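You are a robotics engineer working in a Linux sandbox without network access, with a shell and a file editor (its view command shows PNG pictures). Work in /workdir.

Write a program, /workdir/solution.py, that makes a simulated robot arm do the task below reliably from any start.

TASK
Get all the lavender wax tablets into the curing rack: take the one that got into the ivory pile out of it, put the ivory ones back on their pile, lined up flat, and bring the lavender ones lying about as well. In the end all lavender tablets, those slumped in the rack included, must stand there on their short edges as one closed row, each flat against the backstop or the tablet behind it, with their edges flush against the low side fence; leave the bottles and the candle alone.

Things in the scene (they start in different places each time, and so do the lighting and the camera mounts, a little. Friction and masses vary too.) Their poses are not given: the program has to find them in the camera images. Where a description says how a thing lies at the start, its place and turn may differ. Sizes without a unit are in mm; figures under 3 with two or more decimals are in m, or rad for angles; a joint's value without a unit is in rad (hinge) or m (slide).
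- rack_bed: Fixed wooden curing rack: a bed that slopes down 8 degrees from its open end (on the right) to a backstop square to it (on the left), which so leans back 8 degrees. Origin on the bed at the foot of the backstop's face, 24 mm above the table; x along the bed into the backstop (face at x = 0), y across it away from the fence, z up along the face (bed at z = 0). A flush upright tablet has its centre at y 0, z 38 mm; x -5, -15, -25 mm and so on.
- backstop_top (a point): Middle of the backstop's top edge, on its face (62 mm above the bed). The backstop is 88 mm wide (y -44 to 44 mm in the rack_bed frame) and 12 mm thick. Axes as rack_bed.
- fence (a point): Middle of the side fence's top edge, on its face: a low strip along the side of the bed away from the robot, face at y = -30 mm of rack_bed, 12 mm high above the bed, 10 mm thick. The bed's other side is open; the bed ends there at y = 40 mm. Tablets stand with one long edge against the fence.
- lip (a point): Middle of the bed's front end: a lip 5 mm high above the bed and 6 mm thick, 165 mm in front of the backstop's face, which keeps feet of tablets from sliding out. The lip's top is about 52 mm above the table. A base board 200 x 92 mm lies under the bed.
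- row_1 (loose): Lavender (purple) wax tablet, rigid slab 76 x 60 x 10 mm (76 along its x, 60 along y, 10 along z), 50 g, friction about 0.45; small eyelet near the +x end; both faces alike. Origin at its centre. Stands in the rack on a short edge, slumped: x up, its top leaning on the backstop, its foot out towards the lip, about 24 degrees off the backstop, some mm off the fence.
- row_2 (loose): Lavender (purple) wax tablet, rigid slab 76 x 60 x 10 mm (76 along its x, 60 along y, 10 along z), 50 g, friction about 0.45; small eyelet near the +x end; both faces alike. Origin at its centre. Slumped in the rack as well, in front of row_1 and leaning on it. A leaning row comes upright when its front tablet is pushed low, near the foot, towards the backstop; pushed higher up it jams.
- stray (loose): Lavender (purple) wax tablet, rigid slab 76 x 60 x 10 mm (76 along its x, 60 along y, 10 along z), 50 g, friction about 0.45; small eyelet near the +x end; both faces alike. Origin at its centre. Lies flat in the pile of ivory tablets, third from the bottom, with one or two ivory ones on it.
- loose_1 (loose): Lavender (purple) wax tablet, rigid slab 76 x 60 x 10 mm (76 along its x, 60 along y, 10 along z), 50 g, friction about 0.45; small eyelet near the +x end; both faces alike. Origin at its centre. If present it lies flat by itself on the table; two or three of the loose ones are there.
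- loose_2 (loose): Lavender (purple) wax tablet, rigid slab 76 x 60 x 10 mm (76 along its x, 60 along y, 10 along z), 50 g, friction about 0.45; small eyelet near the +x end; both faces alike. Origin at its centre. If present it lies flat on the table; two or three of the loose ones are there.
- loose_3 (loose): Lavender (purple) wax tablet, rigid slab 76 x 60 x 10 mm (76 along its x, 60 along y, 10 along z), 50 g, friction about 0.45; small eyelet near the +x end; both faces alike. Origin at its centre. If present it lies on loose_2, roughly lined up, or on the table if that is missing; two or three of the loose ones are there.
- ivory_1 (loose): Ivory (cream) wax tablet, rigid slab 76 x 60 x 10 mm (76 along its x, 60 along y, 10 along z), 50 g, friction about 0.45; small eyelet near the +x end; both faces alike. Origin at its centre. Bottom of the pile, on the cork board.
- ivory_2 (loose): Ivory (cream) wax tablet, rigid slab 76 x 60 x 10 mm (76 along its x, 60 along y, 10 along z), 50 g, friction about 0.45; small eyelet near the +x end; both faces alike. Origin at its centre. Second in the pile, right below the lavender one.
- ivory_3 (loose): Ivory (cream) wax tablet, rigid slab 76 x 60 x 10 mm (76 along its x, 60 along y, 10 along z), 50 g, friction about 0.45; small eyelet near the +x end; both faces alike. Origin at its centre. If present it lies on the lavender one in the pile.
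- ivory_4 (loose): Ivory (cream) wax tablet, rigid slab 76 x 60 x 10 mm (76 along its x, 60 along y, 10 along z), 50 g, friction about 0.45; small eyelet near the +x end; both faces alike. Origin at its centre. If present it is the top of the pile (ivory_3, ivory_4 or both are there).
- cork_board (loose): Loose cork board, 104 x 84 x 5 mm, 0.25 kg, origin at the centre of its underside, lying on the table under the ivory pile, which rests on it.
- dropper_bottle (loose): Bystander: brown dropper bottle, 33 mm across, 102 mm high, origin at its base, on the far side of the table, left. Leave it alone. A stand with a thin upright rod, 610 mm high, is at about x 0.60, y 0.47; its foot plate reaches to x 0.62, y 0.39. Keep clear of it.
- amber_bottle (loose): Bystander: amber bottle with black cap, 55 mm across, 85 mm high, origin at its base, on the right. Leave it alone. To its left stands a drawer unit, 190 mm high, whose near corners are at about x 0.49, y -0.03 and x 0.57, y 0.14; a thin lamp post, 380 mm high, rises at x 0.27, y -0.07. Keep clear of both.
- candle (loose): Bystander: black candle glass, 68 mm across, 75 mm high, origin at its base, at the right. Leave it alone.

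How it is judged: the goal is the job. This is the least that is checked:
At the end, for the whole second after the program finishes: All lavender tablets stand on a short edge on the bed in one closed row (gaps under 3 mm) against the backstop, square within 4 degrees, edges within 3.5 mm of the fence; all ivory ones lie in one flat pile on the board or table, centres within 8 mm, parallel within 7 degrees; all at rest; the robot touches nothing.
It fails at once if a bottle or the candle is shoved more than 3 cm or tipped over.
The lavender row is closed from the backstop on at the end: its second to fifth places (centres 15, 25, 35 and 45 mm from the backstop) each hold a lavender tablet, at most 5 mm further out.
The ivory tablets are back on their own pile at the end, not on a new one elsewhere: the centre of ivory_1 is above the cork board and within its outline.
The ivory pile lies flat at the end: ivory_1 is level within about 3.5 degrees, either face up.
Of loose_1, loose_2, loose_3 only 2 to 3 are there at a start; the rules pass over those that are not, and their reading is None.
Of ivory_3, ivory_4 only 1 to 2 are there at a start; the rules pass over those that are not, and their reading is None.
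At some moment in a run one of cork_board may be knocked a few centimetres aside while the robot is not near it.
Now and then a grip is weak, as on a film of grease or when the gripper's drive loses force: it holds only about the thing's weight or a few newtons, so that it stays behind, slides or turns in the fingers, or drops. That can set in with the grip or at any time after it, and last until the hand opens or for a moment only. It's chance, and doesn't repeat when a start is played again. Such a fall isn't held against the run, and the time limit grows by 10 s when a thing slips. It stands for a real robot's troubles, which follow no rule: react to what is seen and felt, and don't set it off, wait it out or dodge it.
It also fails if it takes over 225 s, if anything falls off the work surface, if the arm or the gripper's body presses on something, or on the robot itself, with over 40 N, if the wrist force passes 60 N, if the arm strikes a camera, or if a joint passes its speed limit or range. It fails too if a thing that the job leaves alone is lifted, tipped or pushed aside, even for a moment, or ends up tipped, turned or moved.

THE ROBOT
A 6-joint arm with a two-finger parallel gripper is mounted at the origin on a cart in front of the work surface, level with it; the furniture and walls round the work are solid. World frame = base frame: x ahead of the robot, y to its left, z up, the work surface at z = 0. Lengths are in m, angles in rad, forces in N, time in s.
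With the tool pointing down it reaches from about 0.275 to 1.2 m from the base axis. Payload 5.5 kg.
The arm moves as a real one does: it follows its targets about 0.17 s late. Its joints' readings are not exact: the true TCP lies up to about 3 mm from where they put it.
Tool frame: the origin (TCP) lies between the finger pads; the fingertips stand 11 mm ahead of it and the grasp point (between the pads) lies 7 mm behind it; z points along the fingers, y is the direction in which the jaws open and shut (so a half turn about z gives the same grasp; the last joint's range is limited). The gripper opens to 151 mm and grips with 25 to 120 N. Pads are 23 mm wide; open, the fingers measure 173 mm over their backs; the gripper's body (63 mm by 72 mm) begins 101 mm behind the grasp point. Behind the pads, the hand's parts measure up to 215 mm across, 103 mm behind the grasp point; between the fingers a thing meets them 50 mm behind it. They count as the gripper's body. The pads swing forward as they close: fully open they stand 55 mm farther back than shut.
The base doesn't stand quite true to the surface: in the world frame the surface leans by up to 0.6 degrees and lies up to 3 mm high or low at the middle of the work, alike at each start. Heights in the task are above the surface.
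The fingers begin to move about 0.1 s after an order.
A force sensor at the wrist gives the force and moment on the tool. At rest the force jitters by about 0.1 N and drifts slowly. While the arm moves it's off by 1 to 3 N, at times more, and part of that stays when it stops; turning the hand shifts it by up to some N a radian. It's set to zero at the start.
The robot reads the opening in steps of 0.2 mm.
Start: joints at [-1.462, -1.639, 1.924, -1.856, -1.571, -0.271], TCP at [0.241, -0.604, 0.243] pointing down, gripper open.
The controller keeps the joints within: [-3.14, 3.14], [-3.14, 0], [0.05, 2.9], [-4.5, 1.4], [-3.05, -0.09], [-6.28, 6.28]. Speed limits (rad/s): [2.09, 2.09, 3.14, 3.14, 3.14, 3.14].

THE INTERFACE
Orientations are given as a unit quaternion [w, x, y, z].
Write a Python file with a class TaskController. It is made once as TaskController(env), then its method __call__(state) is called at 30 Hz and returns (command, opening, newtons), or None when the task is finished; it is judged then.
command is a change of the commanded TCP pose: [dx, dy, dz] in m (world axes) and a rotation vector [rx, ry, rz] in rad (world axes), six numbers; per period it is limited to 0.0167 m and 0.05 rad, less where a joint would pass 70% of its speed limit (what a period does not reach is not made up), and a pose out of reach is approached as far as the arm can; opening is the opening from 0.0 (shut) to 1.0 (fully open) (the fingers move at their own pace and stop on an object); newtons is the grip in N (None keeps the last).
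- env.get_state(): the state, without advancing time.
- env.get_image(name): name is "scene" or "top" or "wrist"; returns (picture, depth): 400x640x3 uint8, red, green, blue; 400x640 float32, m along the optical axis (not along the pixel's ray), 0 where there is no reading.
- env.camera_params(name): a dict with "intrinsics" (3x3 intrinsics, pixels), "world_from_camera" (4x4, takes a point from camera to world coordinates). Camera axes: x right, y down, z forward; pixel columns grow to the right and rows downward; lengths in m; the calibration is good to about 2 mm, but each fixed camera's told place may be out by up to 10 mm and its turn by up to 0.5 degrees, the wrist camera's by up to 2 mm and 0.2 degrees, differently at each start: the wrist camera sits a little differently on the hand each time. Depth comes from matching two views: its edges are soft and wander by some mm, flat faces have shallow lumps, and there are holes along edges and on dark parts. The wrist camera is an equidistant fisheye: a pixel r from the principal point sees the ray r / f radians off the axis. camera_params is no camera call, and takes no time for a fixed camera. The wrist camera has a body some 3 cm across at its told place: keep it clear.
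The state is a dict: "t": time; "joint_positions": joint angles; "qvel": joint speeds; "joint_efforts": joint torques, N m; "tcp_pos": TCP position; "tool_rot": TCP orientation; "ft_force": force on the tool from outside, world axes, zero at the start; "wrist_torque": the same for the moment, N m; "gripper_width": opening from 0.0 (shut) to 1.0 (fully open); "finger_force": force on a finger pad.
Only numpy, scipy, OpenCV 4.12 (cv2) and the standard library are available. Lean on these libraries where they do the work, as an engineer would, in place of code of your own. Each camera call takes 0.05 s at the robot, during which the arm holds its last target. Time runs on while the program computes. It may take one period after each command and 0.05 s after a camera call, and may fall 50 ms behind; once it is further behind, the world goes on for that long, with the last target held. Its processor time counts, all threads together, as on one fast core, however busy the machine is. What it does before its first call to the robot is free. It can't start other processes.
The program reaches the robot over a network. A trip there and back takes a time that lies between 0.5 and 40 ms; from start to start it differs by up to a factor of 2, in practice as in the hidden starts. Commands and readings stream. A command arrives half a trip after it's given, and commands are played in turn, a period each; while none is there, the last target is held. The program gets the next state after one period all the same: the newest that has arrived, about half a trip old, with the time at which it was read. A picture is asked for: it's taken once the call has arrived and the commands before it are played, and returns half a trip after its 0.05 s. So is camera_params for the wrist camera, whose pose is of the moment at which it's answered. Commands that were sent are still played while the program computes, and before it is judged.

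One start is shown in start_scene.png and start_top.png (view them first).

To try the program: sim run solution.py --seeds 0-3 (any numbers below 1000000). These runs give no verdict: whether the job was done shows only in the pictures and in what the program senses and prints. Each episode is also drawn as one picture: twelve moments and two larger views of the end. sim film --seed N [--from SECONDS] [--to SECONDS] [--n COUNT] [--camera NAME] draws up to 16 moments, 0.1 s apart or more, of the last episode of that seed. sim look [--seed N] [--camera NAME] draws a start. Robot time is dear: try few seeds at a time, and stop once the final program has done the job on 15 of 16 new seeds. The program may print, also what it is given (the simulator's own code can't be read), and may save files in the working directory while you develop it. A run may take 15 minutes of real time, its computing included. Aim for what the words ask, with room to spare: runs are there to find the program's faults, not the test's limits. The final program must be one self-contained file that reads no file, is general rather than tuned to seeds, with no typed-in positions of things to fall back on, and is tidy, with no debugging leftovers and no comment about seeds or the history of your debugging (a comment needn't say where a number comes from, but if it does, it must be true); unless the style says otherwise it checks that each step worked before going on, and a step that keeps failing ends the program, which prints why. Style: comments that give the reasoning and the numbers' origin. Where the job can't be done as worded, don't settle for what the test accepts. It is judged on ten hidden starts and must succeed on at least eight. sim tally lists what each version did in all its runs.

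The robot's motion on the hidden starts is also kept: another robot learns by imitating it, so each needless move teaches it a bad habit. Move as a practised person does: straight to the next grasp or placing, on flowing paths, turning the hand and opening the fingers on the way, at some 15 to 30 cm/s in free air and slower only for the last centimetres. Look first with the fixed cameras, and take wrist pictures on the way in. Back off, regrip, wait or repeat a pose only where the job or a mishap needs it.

View /workdir/start_scene.png

View /workdir/start_top.png

```bash
cd /workdir; ls -la; sim --help; sim run --help; sim look --help; sim film --help; nproc; python3 -c "import numpy, scipy, cv2; print(numpy.__version__, scipy.__version__)"; python3 -c "import matplotlib"
```

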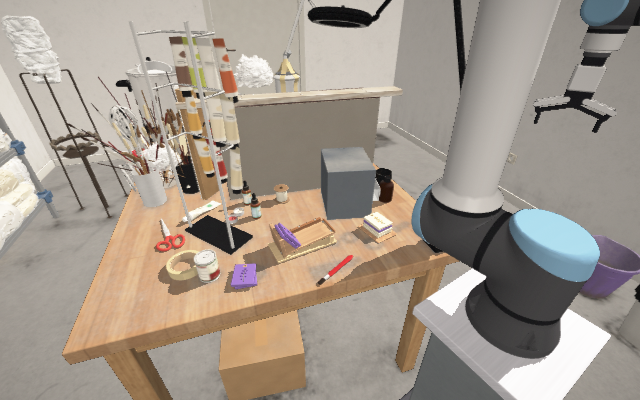

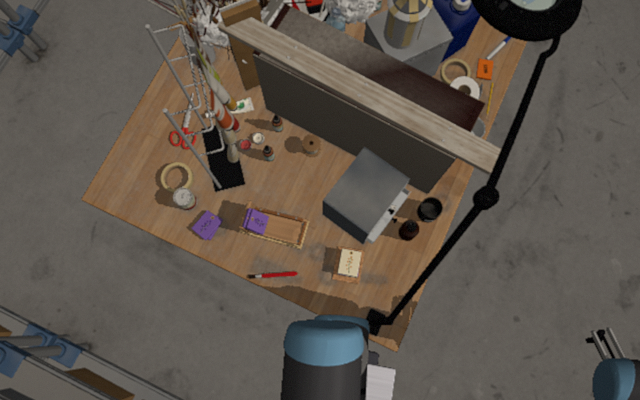

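```text
total 728
drwxr-xr-x  3 agent agent   4096 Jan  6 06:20 .
drwxr-xr-x 23 root  root    4096 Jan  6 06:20 ..
drwxr-xr-x  2 agent agent   4096 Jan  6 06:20 pics
-rw-r--r--  1 agent agent 355522 Jan  1  1970 start_scene.png
-rw-r--r--  1 agent agent 375148 Jan  1  1970 start_top.png
usage: sim [-h] {run,look,film,tally} ...

positional arguments:
  {run,look,film,tally}

options:
  -h, --help            show this help message and exit
usage: sim run [-h] [--seeds SEEDS] [--film] program

positional arguments:
  program

options:
  -h, --help     show this help message and exit
  --seeds SEEDS
  --film
usage: sim look [-h] [--seed SEED] [--camera CAMERA]

options:
  -h, --help       show this help message and exit
  --seed SEED
  --camera CAMERA
usage: sim film [-h] [--seed SEED] [--from START] [--to STOP] [--n N]
                [--camera CAMERA]

options:
  -h, --help       show this help message and exit
  --seed SEED
  --from START
  --to STOP
  --n N
  --camera CAMERA
4
2.3.5 1.16.1
Traceback (most recent call last):
  File "<string>", line 1, in <module>
    import matplotlib
ModuleNotFoundError: No module named 'matplotlib'
```

```bash
cd /workdir; mkdir -p data; cat > probe.py <<'E'
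import numpy as np, pickle, time, os
class TaskController:
    def __init__(s, env):
        s.env=env
    def __call__(s, st):
        d={'st':st}
        for n in ('scene','top','wrist'):
            d[n]=s.env.get_image(n); d[n+'_p']=s.env.camera_params(n)
        print(st); print({k:v for k,v in d.items() if k.endswith('_p')})
        k=len(os.listdir('/workdir/data'))
        pickle.dump(d,open(f'/workdir/data/start{k}.pkl','wb'))
        return None
E
sim run probe.py --seeds 0-5; ls data pics
```

```text
seed 0: ran (1.47 s)
  peaks (forces smoothed over 0.04 s; joint_speed as a share of its limit): {'wrist_N': 0.04, 'joint_speed': 0.0}
  printed:
    {'t': 0.0, 'joint_positions': array([-1.46200479, -1.63870247,  1.92420926, -1.85629824, -1.57079982,
           -0.27101254]), 'qvel': array([ 0.00177365, -0.00113779, -0.0046438 , -0.00046039, -0.00409002,
            0.00020961]), 'joint_efforts': array([ 2.90149636e-01, -4.05670552e+01, -4.71115010e+01, -4.57052186e+00,
           -9.51194698e-03,  2.68039677e-02]), 'tcp_pos': array([ 0.24097059, -0.60369414,  0.24300603]), 'tool_rot': array([-7.24267628e-07,  8.27870315e-01, -5.60919550e-01, -2.90793129e-06]), 'ft_force': array([0., 0., 0.]), 'wrist_torque': array([-3.66622527e-05, -5.15849608e-04,  3.12042793e-04]), 'finger_force': 0.0, 'gripper_width': 1.0005172413793104}
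    {'scene_p': {'intrinsics': array([[294.71327446,   0.        , 315.35657341],
           [  0.        , 294.71327446, 198.44303445],
           [  0.        ,   0.        ,   1.        ]]), 'world_from_camera': array([[-0.55680439, -0.44173375,  0.70344876, -0.12473749],
           [-0.83039228,  0.31685011, -0.45831722,  0.59438485],
           [-0.02043364, -0.83933146, -0.54323582,  0.60480046],
           [ 0.        ,  0.        ,  0.        ,  1.        ]])}, 'top_p': {'intrinsics': array([[519.15678546,   0.        , 320.91823579],
           [  0.        , 519.15678546, 198.88429331],
           [  0.        ,   0.        ,   1.        ]]), 'world_from_camera': array([[ 0.24748963, -0.94426706,  0.21704518,  0.26589961],
           [-0.96887652, -0.24240153,  0.05019746,  0.1019837 ],
           [ 0.00521228, -0.22271333, -0.97487005,  1.57939672],
           [ 0.        ,  0.        ,  0.        ,  1.        ]])}, 'wrist_p': {'intrinsics': array([[351.31918764,   0.        , 320.79284333],
           [  0.        , 351.31918764, 198.38329867],
           [  0.        ,   0.        ,   1.        ]]), 'world_from_camera': array([[-9.29052556e-01, -3.51971069e-01, -1.13919771e-01,
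             2.62956223e-01],
           [-3.69947737e-01,  8.84024926e-01,  2.85724697e-01,
            -6.82205924e-01],
           [ 1.41089858e-04,  3.07597622e-01, -9.51516518e-01,
             4.54442610e-01],
           [ 0.00000000e+00,  0.00000000e+00,  0.00000000e+00,
             1.00000000e+00]])}}
seed 1: ran (1.52 s, 0.05 s of it while the program computed)
  peaks (forces smoothed over 0.04 s; joint_speed as a share of its limit): {'wrist_N': 0.04, 'joint_speed': 0.0}
  printed:
    {'t': 0.0, 'joint_positions': array([-1.46199892, -1.63869709,  1.92420107, -1.85630409, -1.57079816,
           -0.27099701]), 'qvel': array([-0.00079287,  0.00067143, -0.00409641,  0.00092979,  0.00305179,
            0.00344796]), 'joint_efforts': array([  0.30469138, -40.65498907, -47.07831171,  -4.56056325,
             0.06458956,   0.06242727]), 'tcp_pos': array([ 0.24097555, -0.60369971,  0.24300883]), 'tool_rot': array([ 2.03526522e-06,  8.27867606e-01, -5.60923548e-01,  5.24892423e-07]), 'ft_force': array([0., 0., 0.]), 'wrist_torque': array([0.00597899, 0.00398576, 0.00225295]), 'finger_force': 0.0, 'gripper_width': 1.0005172413793104}
    {'scene_p': {'intrinsics': array([[294.71327446,   0.        , 315.35657341],
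           [  0.        , 294.71327446, 198.44303445],
           [  0.        ,   0.        ,   1.        ]]), 'world_from_camera': array([[-0.51919392, -0.46039119,  0.7200539 , -0.10683703],
           [-0.85465432,  0.28156894, -0.43621661,  0.6139316 ],
           [-0.00191453, -0.84187819, -0.5396642 ,  0.60351889],
           [ 0.        ,  0.        ,  0.        ,  1.        ]])}, 'top_p': {'intrinsics': array([[519.15678546,   0.        , 320.91823579],
           [  0.        , 519.15678546, 198.88429331],
           [  0.        ,   0.        ,   1.        ]]), 'world_from_camera': array([[ 0.21963531, -0.95555571,  0.19665606,  0.26072184],
           [-0.97556637, -0.21398054,  0.04982557,  0.09276255],
           [-0.00553054, -0.20279449, -0.9792057 ,  1.57179048],
           [ 0.        ,  0.        ,  0.        ,  1.        ]])}, 'wrist_p': {'intrinsics': array([[351.31918764,   0.        , 320.79284333],
           [  0.        , 351.31918764, 198.38329867],
           [  0.        ,   0.        ,   1.        ]]), 'world_from_camera': array([[-9.29052546e-01, -3.51971100e-01, -1.13919761e-01,
             2.62957946e-01],
           [-3.69947763e-01,  8.84024947e-01,  2.85724599e-01,
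            -6.82205486e-01],
           [ 1.41109214e-04,  3.07597526e-01, -9.51516548e-01,
             4.54443452e-01],
           [ 0.00000000e+00,  0.00000000e+00,  0.00000000e+00,
             1.00000000e+00]])}}
seed 2: ran (1.67 s, 0.19 s of it while the program computed)
  peaks (forces smoothed over 0.04 s; joint_speed as a share of its limit): {'wrist_N': 0.04, 'joint_speed': 0.0}
  printed:
    {'t': 0.0, 'joint_positions': array([-1.46199101, -1.63869689,  1.92420485, -1.85629879, -1.57080455,
           -0.2709923 ]), 'qvel': array([-0.00125569, -0.00164578,  0.00143302,  0.00242333,  0.00125345,
           -0.0025194 ]), 'joint_efforts': array([ 2.90390535e-01, -4.07140992e+01, -4.71141216e+01, -4.57185868e+00,
           -3.42721942e-03, -4.83233104e-02]), 'tcp_pos': array([ 0.2409774 , -0.60369398,  0.24300554]), 'tool_rot': array([ 5.69732114e-07,  8.27868502e-01, -5.60922226e-01, -4.91138632e-06]), 'ft_force': array([0., 0., 0.]), 'wrist_torque': array([-9.17842844e-05,  8.68616662e-04,  6.55018137e-04]), 'finger_force': 0.0, 'gripper_width': 1.0005172413793104}
    {'scene_p': {'intrinsics': array([[294.71327446,   0.        , 315.35657341],
           [  0.        , 294.71327446, 198.44303445],
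           [  0.        ,   0.        ,   1.        ]]), 'world_from_camera': array([[-0.52992174, -0.46460449,  0.70945446, -0.13068006],
           [-0.84804109,  0.28731354, -0.44528333,  0.59733232],
           [ 0.00304476, -0.83761184, -0.54625738,  0.60941655],
           [ 0.        ,  0.        ,  0.        ,  1.        ]])}, 'top_p': {'intrinsics': array([[519.15678546,   0.        , 320.91823579],
           [  0.        , 519.15678546, 198.88429331],
           [  0.        ,   0.        ,   1.        ]]), 'world_from_camera': array([[ 0.23128308, -0.94892074,  0.21461025,  0.25053046],
           [-0.97287913, -0.22472573,  0.0548137 ,  0.08350208],
           [-0.00378541, -0.22146731, -0.97516045,  1.60518726],
           [ 0.        ,  0.        ,  0.        ,  1.        ]])}, 'wrist_p': {'intrinsics': array([[351.31918764,   0.        , 320.79284333],
           [  0.        , 351.31918764, 198.38329867],
           [  0.        ,   0.        ,   1.        ]]), 'world_from_camera': array([[-9.29052601e-01, -3.51970988e-01, -1.13919656e-01,
             2.62955614e-01],
           [-3.69947624e-01,  8.84024939e-01,  2.85724801e-01,
            -6.82204201e-01],
           [ 1.40975908e-04,  3.07597676e-01, -9.51516500e-01,
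             4.54446255e-01],
           [ 0.00000000e+00,  0.00000000e+00,  0.00000000e+00,
             1.00000000e+00]])}}
seed 3: ran (1.53 s, 0.06 s of it while the program computed)
  peaks (forces smoothed over 0.04 s; joint_speed as a share of its limit): {'wrist_N': 0.04, 'joint_speed': 0.0}
  printed:
    {'t': 0.0, 'joint_positions': array([-1.46199671, -1.63869795,  1.92419898, -1.85629946, -1.57079026,
           -0.2710001 ]), 'qvel': array([-0.0018669 ,  0.00187155, -0.00052095,  0.00316212, -0.00172858,
           -0.00164783]), 'joint_efforts': array([ 2.34265311e-01, -4.08134101e+01, -4.71292289e+01, -4.49662632e+00,
            2.82166814e-02, -9.63572361e-03]), 'tcp_pos': array([ 0.24097986, -0.60369815,  0.2430102 ]), 'tool_rot': array([-1.16540578e-06,  8.27869093e-01, -5.60921353e-01,  2.98998547e-06]), 'ft_force': array([0., 0., 0.]), 'wrist_torque': array([-0.00470693,  0.00073723,  0.00358821]), 'finger_force': 0.0, 'gripper_width': 1.0005172413793104}
    {'scene_p': {'intrinsics': array([[294.71327446,   0.        , 315.35657341],
           [  0.        , 294.71327446, 198.44303445],
           [  0.        ,   0.        ,   1.        ]]), 'world_from_camera': array([[-0.50708195, -0.47647129,  0.71822211, -0.11982147],
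           [-0.86149458,  0.25470409, -0.43926407,  0.60993577],
           [ 0.02636261, -0.84148734, -0.53963328,  0.61389352],
           [ 0.        ,  0.        ,  0.        ,  1.        ]])}, 'top_p': {'intrinsics': array([[519.15678546,   0.        , 320.91823579],
           [  0.        , 519.15678546, 198.88429331],
           [  0.        ,   0.        ,   1.        ]]), 'world_from_camera': array([[ 0.27945162, -0.93867483,  0.20198106,  0.26530997],
           [-0.96013519, -0.27469692,  0.05178829,  0.0832935 ],
           [ 0.00687121, -0.20840145, -0.97801923,  1.599248  ],
           [ 0.        ,  0.        ,  0.        ,  1.        ]])}, 'wrist_p': {'intrinsics': array([[351.31918764,   0.        , 320.79284333],
           [  0.        , 351.31918764, 198.38329867],
           [  0.        ,   0.        ,   1.        ]]), 'world_from_camera': array([[-9.29052560e-01, -3.51971094e-01, -1.13919665e-01,
             2.62955895e-01],
           [-3.69947727e-01,  8.84024938e-01,  2.85724673e-01,
            -6.82205807e-01],
           [ 1.40999421e-04,  3.07597560e-01, -9.51516538e-01,
             4.54442948e-01],
           [ 0.00000000e+00,  0.00000000e+00,  0.00000000e+00,
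             1.00000000e+00]])}}
seed 4: ran (1.47 s)
  peaks (forces smoothed over 0.04 s; joint_speed as a share of its limit): {'wrist_N': 0.04, 'joint_speed': 0.0}
  printed:
    {'t': 0.0, 'joint_positions': array([-1.46199753, -1.63869685,  1.92420319, -1.85629475, -1.57079694,
           -0.2710005 ]), 'qvel': array([-0.00048789,  0.00089604, -0.00198277, -0.00057239, -0.00270839,
            0.00109245]), 'joint_efforts': array([ 2.78695883e-01, -4.07661289e+01, -4.71295292e+01, -4.54526606e+00,
           -6.33979345e-02, -3.67148235e-02]), 'tcp_pos': array([ 0.24097634, -0.60369458,  0.24300614]), 'tool_rot': array([-2.82028401e-06,  8.27868974e-01, -5.60921529e-01, -2.79712564e-06]), 'ft_force': array([0., 0., 0.]), 'wrist_torque': array([ 0.00083497, -0.00156168,  0.00730788]), 'finger_force': 0.0, 'gripper_width': 1.0005172413793104}
    {'scene_p': {'intrinsics': array([[294.71327446,   0.        , 315.35657341],
           [  0.        , 294.71327446, 198.44303445],
           [  0.        ,   0.        ,   1.        ]]), 'world_from_camera': array([[-0.5342858 , -0.4743475 ,  0.69966644, -0.11374731],
           [-0.84521096,  0.28751113, -0.45050614,  0.61961186],
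           [ 0.01253457, -0.83206478, -0.55453682,  0.62872924],
           [ 0.        ,  0.        ,  0.        ,  1.        ]])}, 'top_p': {'intrinsics': array([[519.15678546,   0.        , 320.91823579],
           [  0.        , 519.15678546, 198.88429331],
           [  0.        ,   0.        ,   1.        ]]), 'world_from_camera': array([[ 0.18480076, -0.95822125,  0.21831334,  0.26372755],
           [-0.98277133, -0.17949762,  0.04405804,  0.09036123],
           [-0.00303063, -0.22269405, -0.97488367,  1.56664991],
           [ 0.        ,  0.        ,  0.        ,  1.        ]])}, 'wrist_p': {'intrinsics': array([[351.31918764,   0.        , 320.79284333],
           [  0.        , 351.31918764, 198.38329867],
           [  0.        ,   0.        ,   1.        ]]), 'world_from_camera': array([[-9.29052569e-01, -3.51971043e-01, -1.13919748e-01,
             2.62959459e-01],
           [-3.69947705e-01,  8.84024953e-01,  2.85724654e-01,
            -6.82205551e-01],
           [ 1.41094902e-04,  3.07597573e-01, -9.51516533e-01,
             4.54443251e-01],
           [ 0.00000000e+00,  0.00000000e+00,  0.00000000e+00,
             1.00000000e+00]])}}
seed 5: ran (1.47 s)
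  peaks (forces smoothed over 0.04 s; joint_speed as a share of its limit): {'wrist_N': 0.04, 'joint_speed': 0.0}
  printed:
    {'t': 0.0, 'joint_positions': array([-1.46199626, -1.63870307,  1.92420166, -1.85630841, -1.57079582,
           -0.27100788]), 'qvel': array([ 0.00092623,  0.0039341 , -0.00273652, -0.00222829,  0.00014846,
            0.00015125]), 'joint_efforts': array([ 2.85328875e-01, -4.08890320e+01, -4.71966954e+01, -4.51435851e+00,
           -8.13959287e-02,  3.12003927e-02]), 'tcp_pos': array([ 0.24097816, -0.60369996,  0.2430127 ]), 'tool_rot': array([ 4.97782582e-06,  8.27871399e-01, -5.60917951e-01,  4.56037481e-06]), 'ft_force': array([0., 0., 0.]), 'wrist_torque': array([-0.00703303, -0.0024736 , -0.00060002]), 'finger_force': 0.0, 'gripper_width': 1.0005172413793104}
    {'scene_p': {'intrinsics': array([[294.71327446,   0.        , 315.35657341],
           [  0.        , 294.71327446, 198.44303445],
           [  0.        ,   0.        ,   1.        ]]), 'world_from_camera': array([[-0.52381266, -0.43445977,  0.73271073, -0.11592638],
           [-0.85182692,  0.27053564, -0.44855474,  0.6245706 ],
           [-0.00334538, -0.85910138, -0.51179452,  0.60423518],
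           [ 0.        ,  0.        ,  0.        ,  1.        ]])}, 'top_p': {'intrinsics': array([[519.15678546,   0.        , 320.91823579],
           [  0.        , 519.15678546, 198.88429331],
           [  0.        ,   0.        ,   1.        ]]), 'world_from_camera': array([[ 2.10429626e-01, -9.51680149e-01,  2.23661051e-01,
             2.39431495e-01],
           [-9.77608702e-01, -2.05029398e-01,  4.73726917e-02,
             8.99865130e-02],
           [ 7.73440178e-04, -2.28621607e-01, -9.73515055e-01,
             1.59785774e+00],
           [ 0.00000000e+00,  0.00000000e+00,  0.00000000e+00,
             1.00000000e+00]])}, 'wrist_p': {'intrinsics': array([[351.31918764,   0.        , 320.79284333],
           [  0.        , 351.31918764, 198.38329867],
           [  0.        ,   0.        ,   1.        ]]), 'world_from_camera': array([[-9.29052569e-01, -3.51971043e-01, -1.13919748e-01,
             2.62954273e-01],
           [-3.69947705e-01,  8.84024953e-01,  2.85724654e-01,
            -6.82204647e-01],
           [ 1.41094902e-04,  3.07597573e-01, -9.51516533e-01,
             4.54445638e-01],
           [ 0.00000000e+00,  0.00000000e+00,  0.00000000e+00,
             1.00000000e+00]])}}
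6 run
data:
start0.pkl
start1.pkl
start2.pkl
start3.pkl
start4.pkl
start5.pkl

pics:
```

```bash
cd /workdir; cat > ortho.py <<'E'
import numpy as np, cv2, pickle
def cloud(img,dep,p,fish=False):
    K=p['intrinsics'];T=p['world_from_camera']
    v,u=np.mgrid[:400,:640]
    x=(u-K[0,2])/K[0,0];y=(v-K[1,2])/K[1,1]
    if fish:
        r=np.hypot(x,y)+1e-9; s=np.tan(r)/r; x=x*s;y=y*s
    P=np.stack([x*dep,y*dep,dep],-1)
    return P@T[:3,:3].T+T[:3,3]
def ortho(img,p,z=0.01,x0=0.1,x1=0.8,y0=-0.3,y1=0.7,res=0.001):
    K=p['intrinsics'];T=np.linalg.inv(p['world_from_camera'])
    X,Y=np.meshgrid(np.arange(x1,x0,-res),np.arange(y1,y0,-res),indexing='ij')
    P=np.stack([X,Y,X*0+z],-1)@T[:3,:3].T+T[:3,3]
    u=P[...,0]/P[...,2]*K[0,0]+K[0,2];v=P[...,1]/P[...,2]*K[1,1]+K[1,2]
    o=cv2.remap(img,u.astype('f4'),v.astype('f4'),cv2.INTER_CUBIC)
    for x in np.arange(np.ceil(x0*10)/10,x1,0.1):
        r=int((x1-x)/res); cv2.line(o,(0,r),(o.shape[1],r),(0,255,255),1); cv2.putText(o,'%.1f'%x,(0,r),0,0.5,(0,255,255))
    for y in np.arange(np.ceil(y0*10)/10,y1,0.1):
        c=int((y1-y)/res); cv2.line(o,(c,0),(c,o.shape[0]),(0,255,255),1); cv2.putText(o,'%.1f'%y,(c,15),0,0.5,(0,255,255))
    return o
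if __name__=='__main__':
    ims=[]
    for k in range(6):
        d=pickle.load(open(f'data/start{k}.pkl','rb'))
        ims.append(ortho(d['top'][0],d['top_p'],x0=0.15,x1=0.7,y0=-0.25,y1=0.65))
    cv2.imwrite('pics/o.png',np.vstack([np.hstack(ims[i:i+2]) for i in (0,2,4)])[...,::-1])
    ims=[]
    for k in range(6):
        d=pickle.load(open(f'data/start{k}.pkl','rb'))
        ims.append(cv2.resize(d['scene'][0][140:320,150:450],None,fx=3,fy=3,interpolation=cv2.INTER_CUBIC))
    cv2.imwrite('pics/s.png',np.vstack([np.hstack(ims[i:i+2]) for i in (0,2,4)])[...,::-1])
    cv2.imwrite('pics/w.png',d['wrist'][0][...,::-1])
E
python3 ortho.py
```

View /workdir/pics/o.png

View /workdir/pics/s.png

View /workdir/pics/w.png

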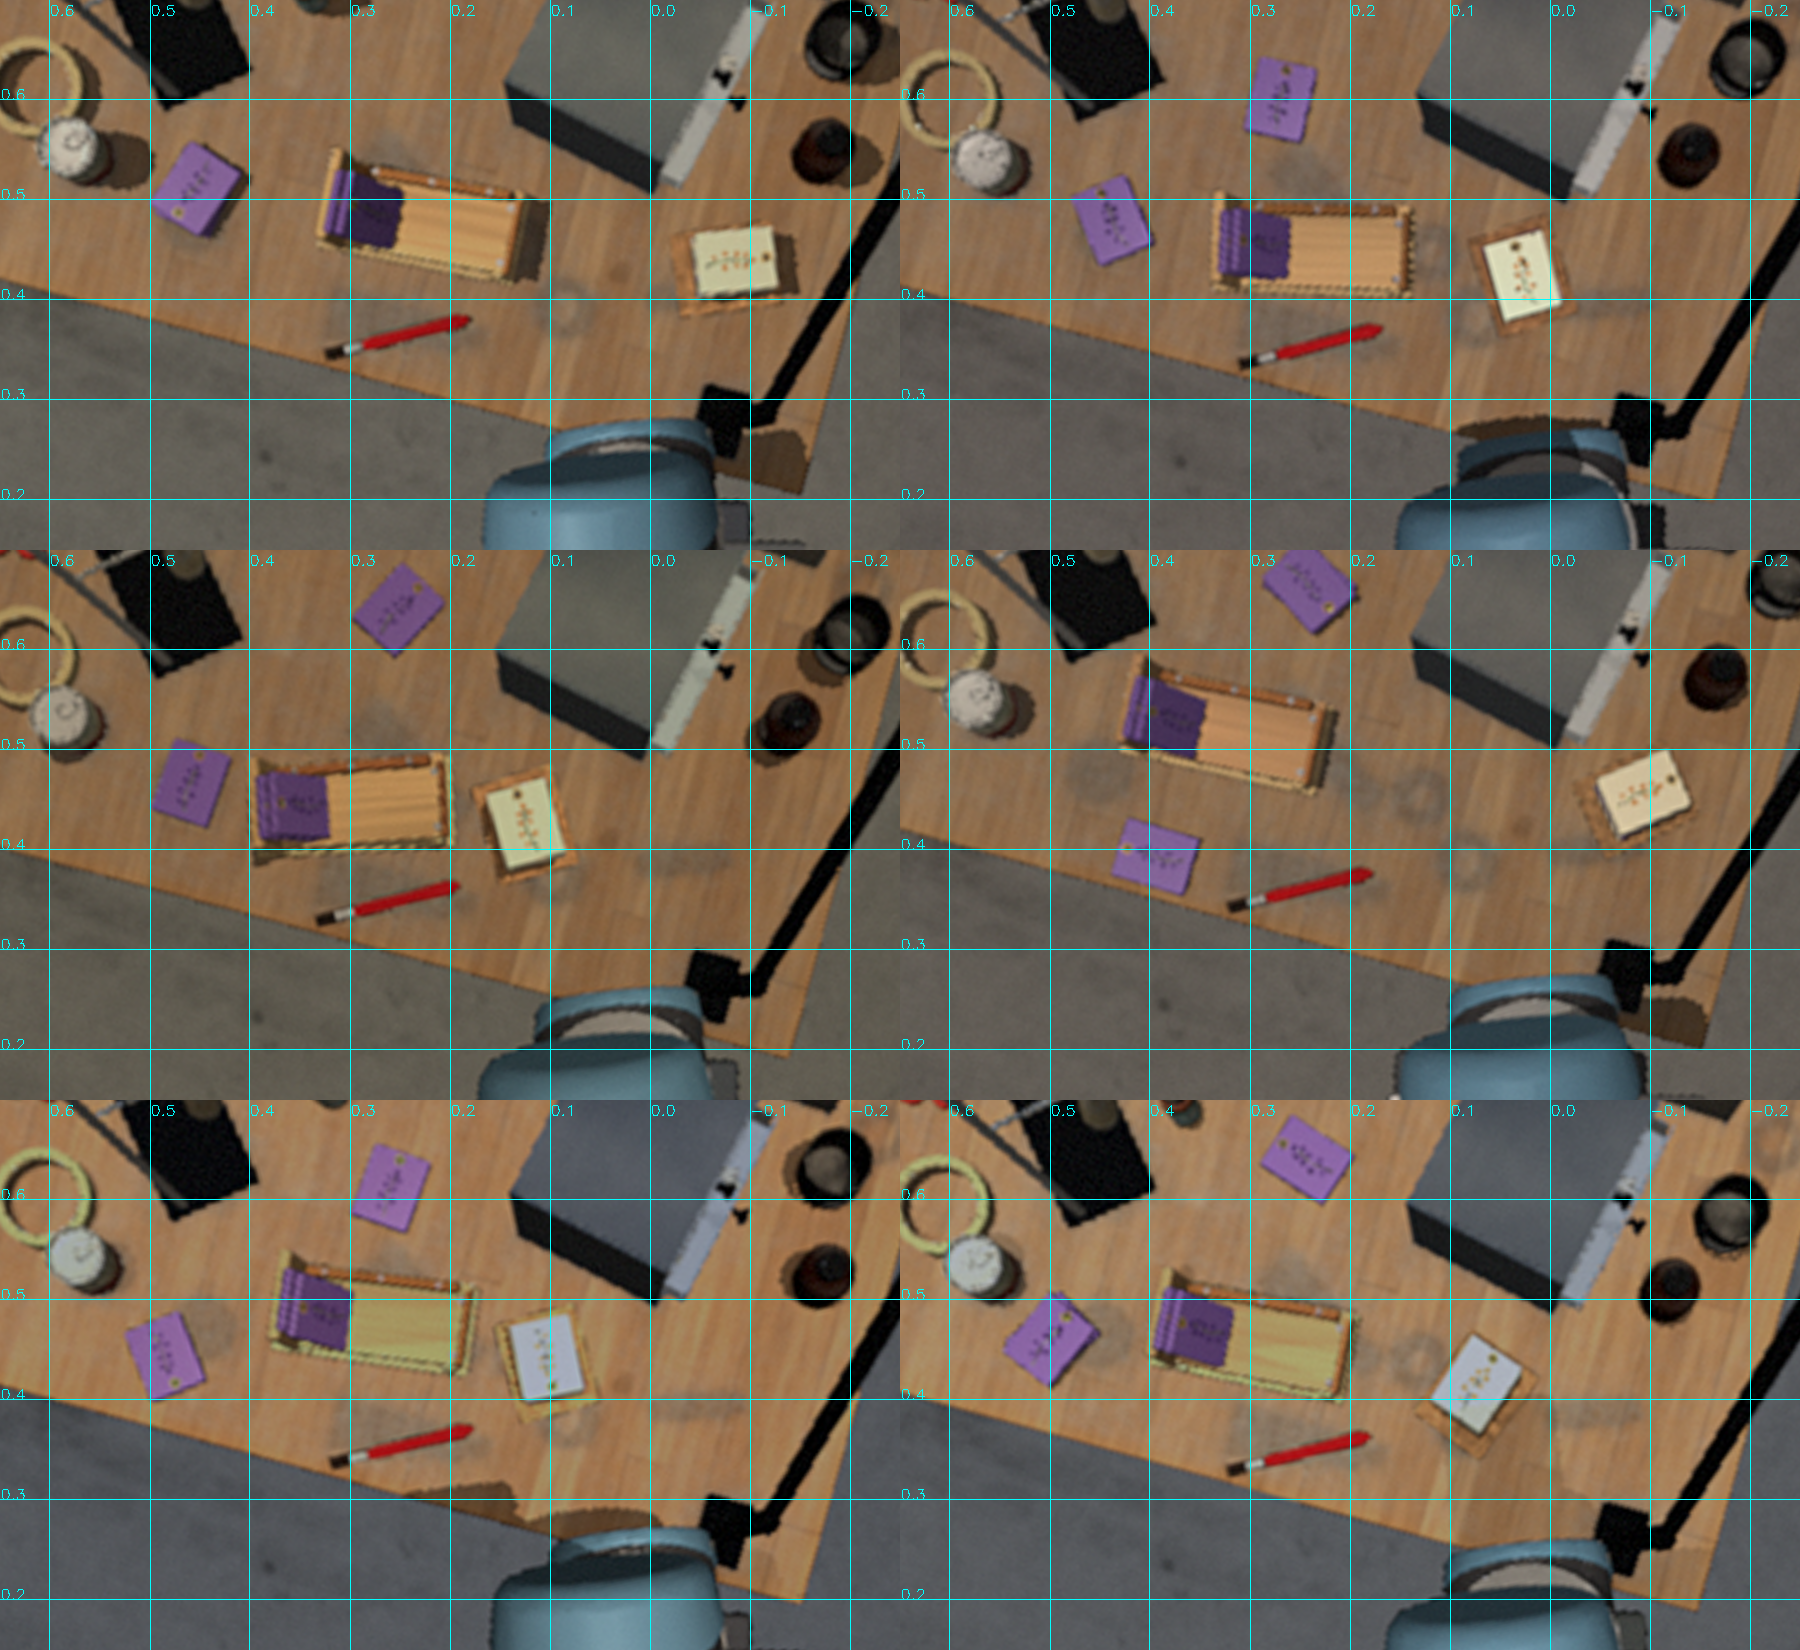

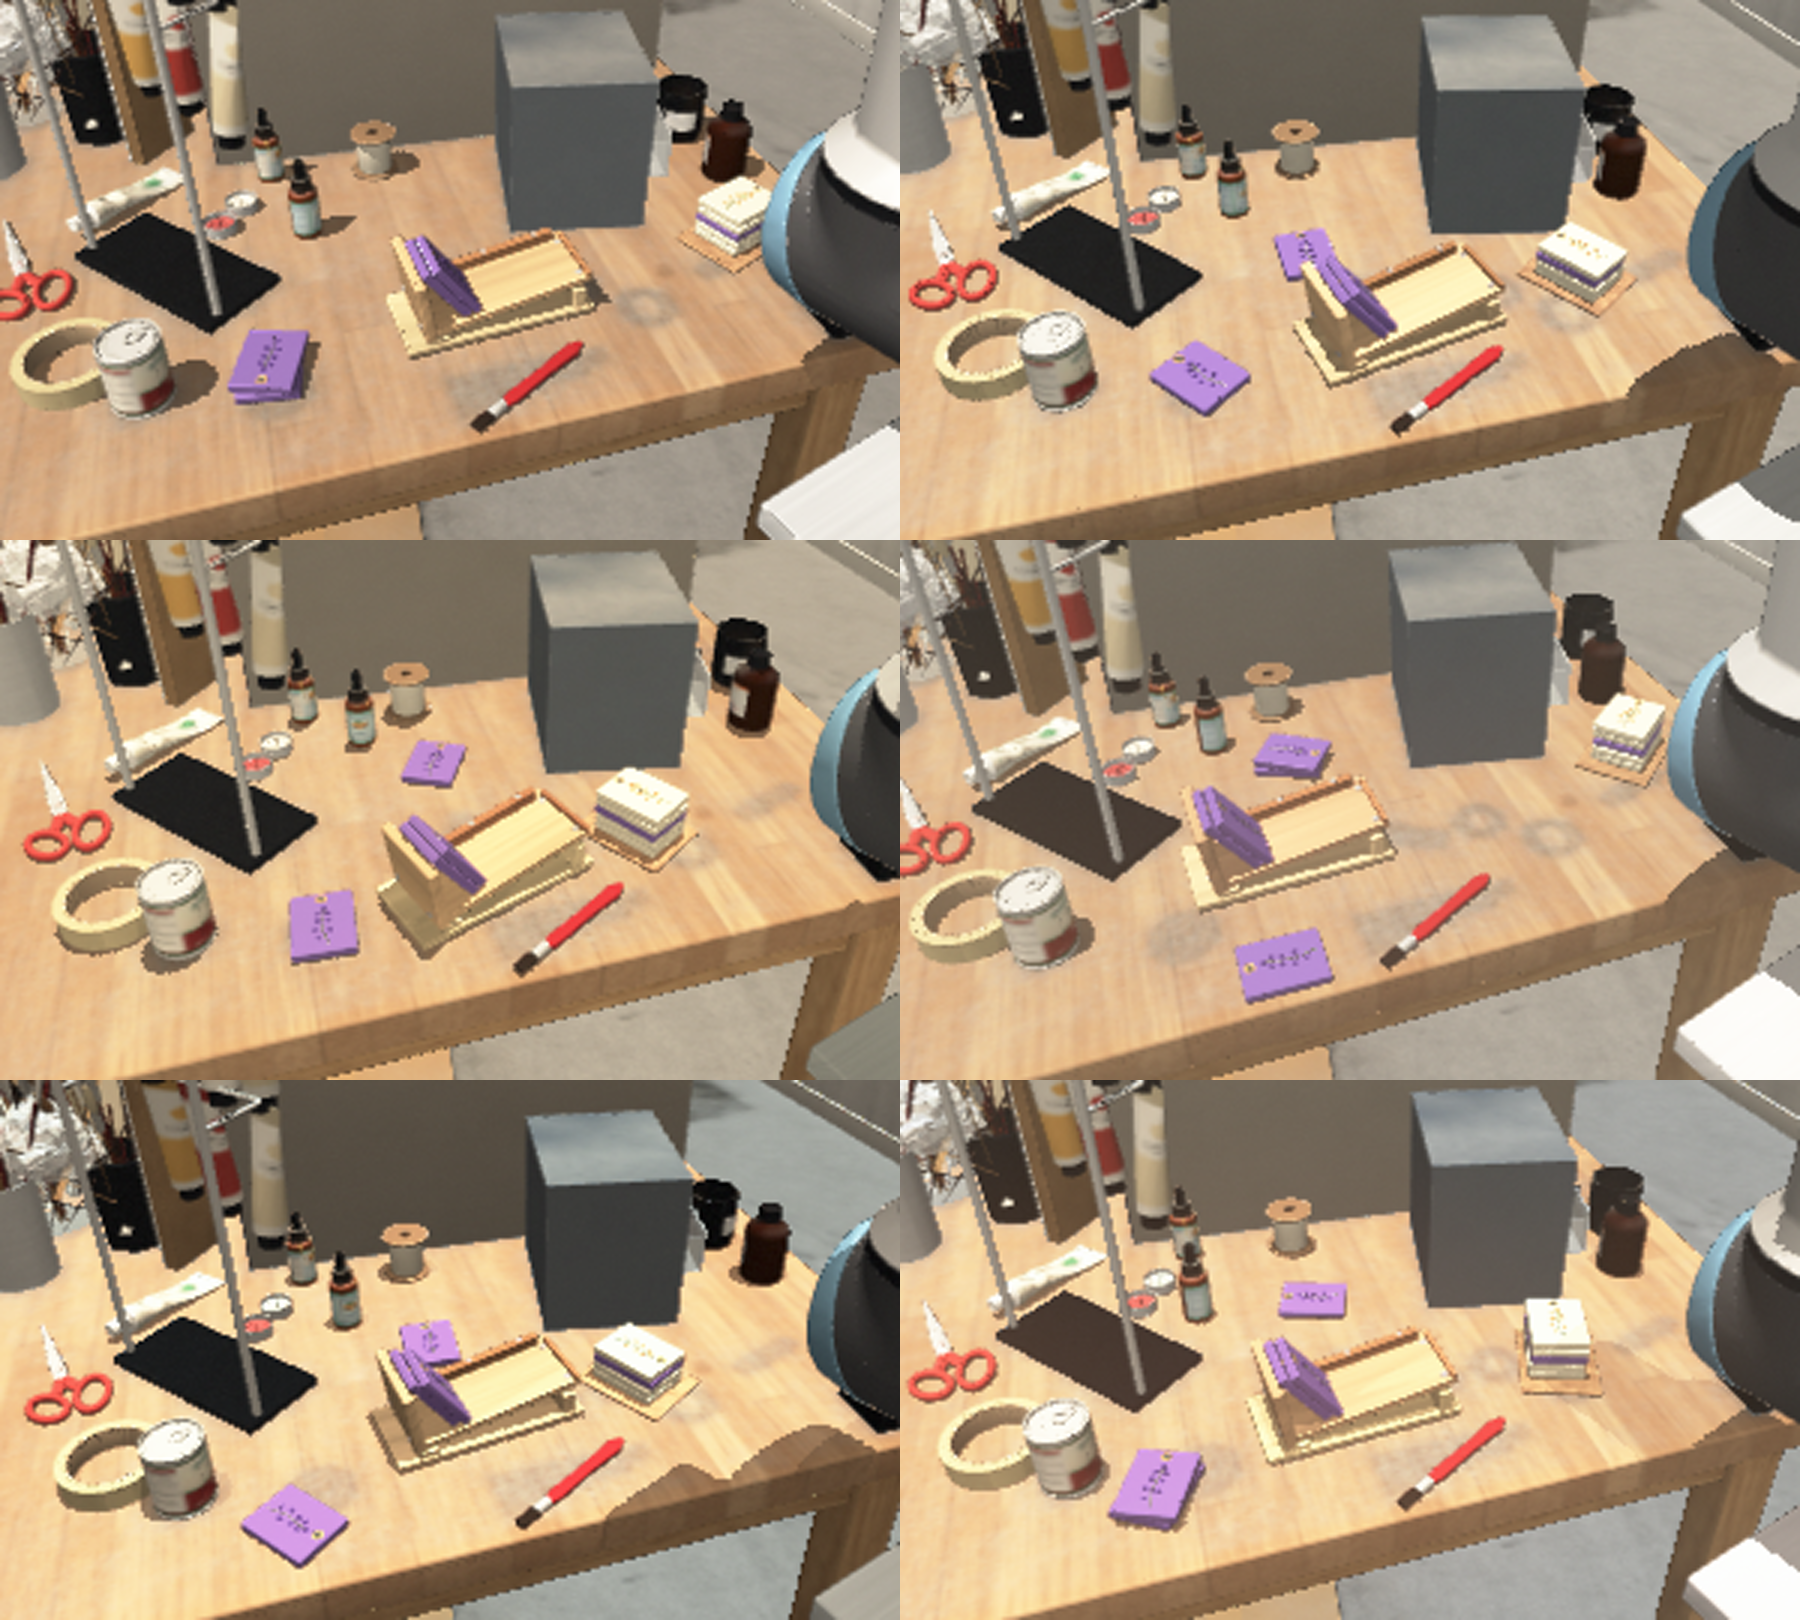

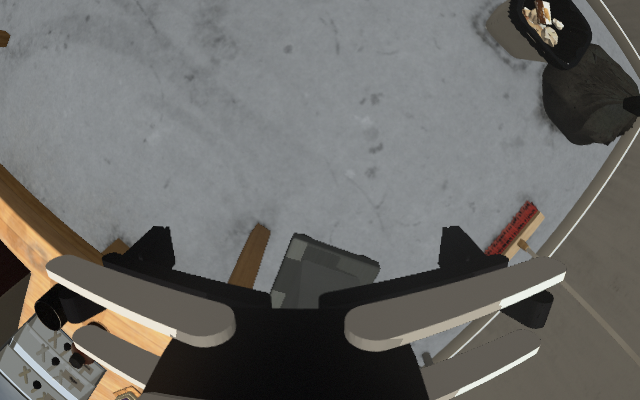

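```bash
cd /workdir; cat > a1.py <<'E'
from ortho import *
from scipy.spatial.transform import Rotation as R
np.set_printoptions(precision=4,suppress=True)
def fk(q,d,a):
    al=[np.pi/2,0,0,np.pi/2,-np.pi/2,0];T=np.eye(4)
    for i in range(6):
        c,s=np.cos(q[i]),np.sin(q[i]);ca,sa=np.cos(al[i]),np.sin(al[i])
        T=T@np.array([[c,-s*ca,s*sa,a[i]*c],[s,c*ca,-c*sa,a[i]*s],[0,sa,ca,d[i]],[0,0,0,1]])
    return T
d=pickle.load(open('data/start0.pkl','rb'));st=d['st']
print(fk(st['joint_positions'],[.1807,0,0,.17415,.11985,.11655],[0,-.6127,-.57155,0,0,0]))
T=np.eye(4);T[:3,:3]=R.from_quat(st['tool_rot'],scalar_first=True).as_matrix();T[:3,3]=st['tcp_pos'];print(T)
print(np.linalg.inv(T)@d['wrist_p']['world_from_camera'])
ims=[]
for cam in('top','scene'):
    P=cloud(*d[cam],d[cam+'_p'])[d[cam][1]>0];C=d[cam][0][d[cam][1]>0]
    o=np.zeros((800,600,3),'u1');s=np.zeros((500,600,3),'u1')
    i=np.argsort(P[:,2]);P=P[i];C=C[i]
    for p in P[P[:,2]>-0.05]:
        col=cv2.applyColorMap(np.uint8([[np.clip(p[2]/0.8*255,0,255)]]),cv2.COLORMAP_TURBO)[0,0].tolist()
        cv2.circle(o,(int((p[0]+0.1)*500),int((0.9-p[1])*500)),1,col,-1)
        if -0.6<p[1]<0.1: cv2.circle(s,(int((p[0]+0.1)*500),int((0.95-p[2])*500)),1,col,-1)
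    for k in range(0,800,50):
        for im,t in((o,0.9),(s,0.95)):
            cv2.line(im,(0,k),(600,k),(90,90,90));cv2.line(im,(k,0),(k,800),(90,90,90));cv2.putText(im,'%.2f'%(t-k/500),(0,k),0,.4,(255,255,255));cv2.putText(im,'%.1f'%(k/500-.1),(k,10),0,.4,(255,255,255))
    ims.append(np.vstack([o,s]))
cv2.imwrite('pics/h.png',np.hstack(ims))
E
python3 a1.py
```

View /workdir/pics/h.png

```text
Still running in the background as job /tmp/bash_jobs.1000/873ae4f4f60d (pid 996).
```

```text
The path /workdir/pics/h.png does not exist. Please provide a valid path.
```

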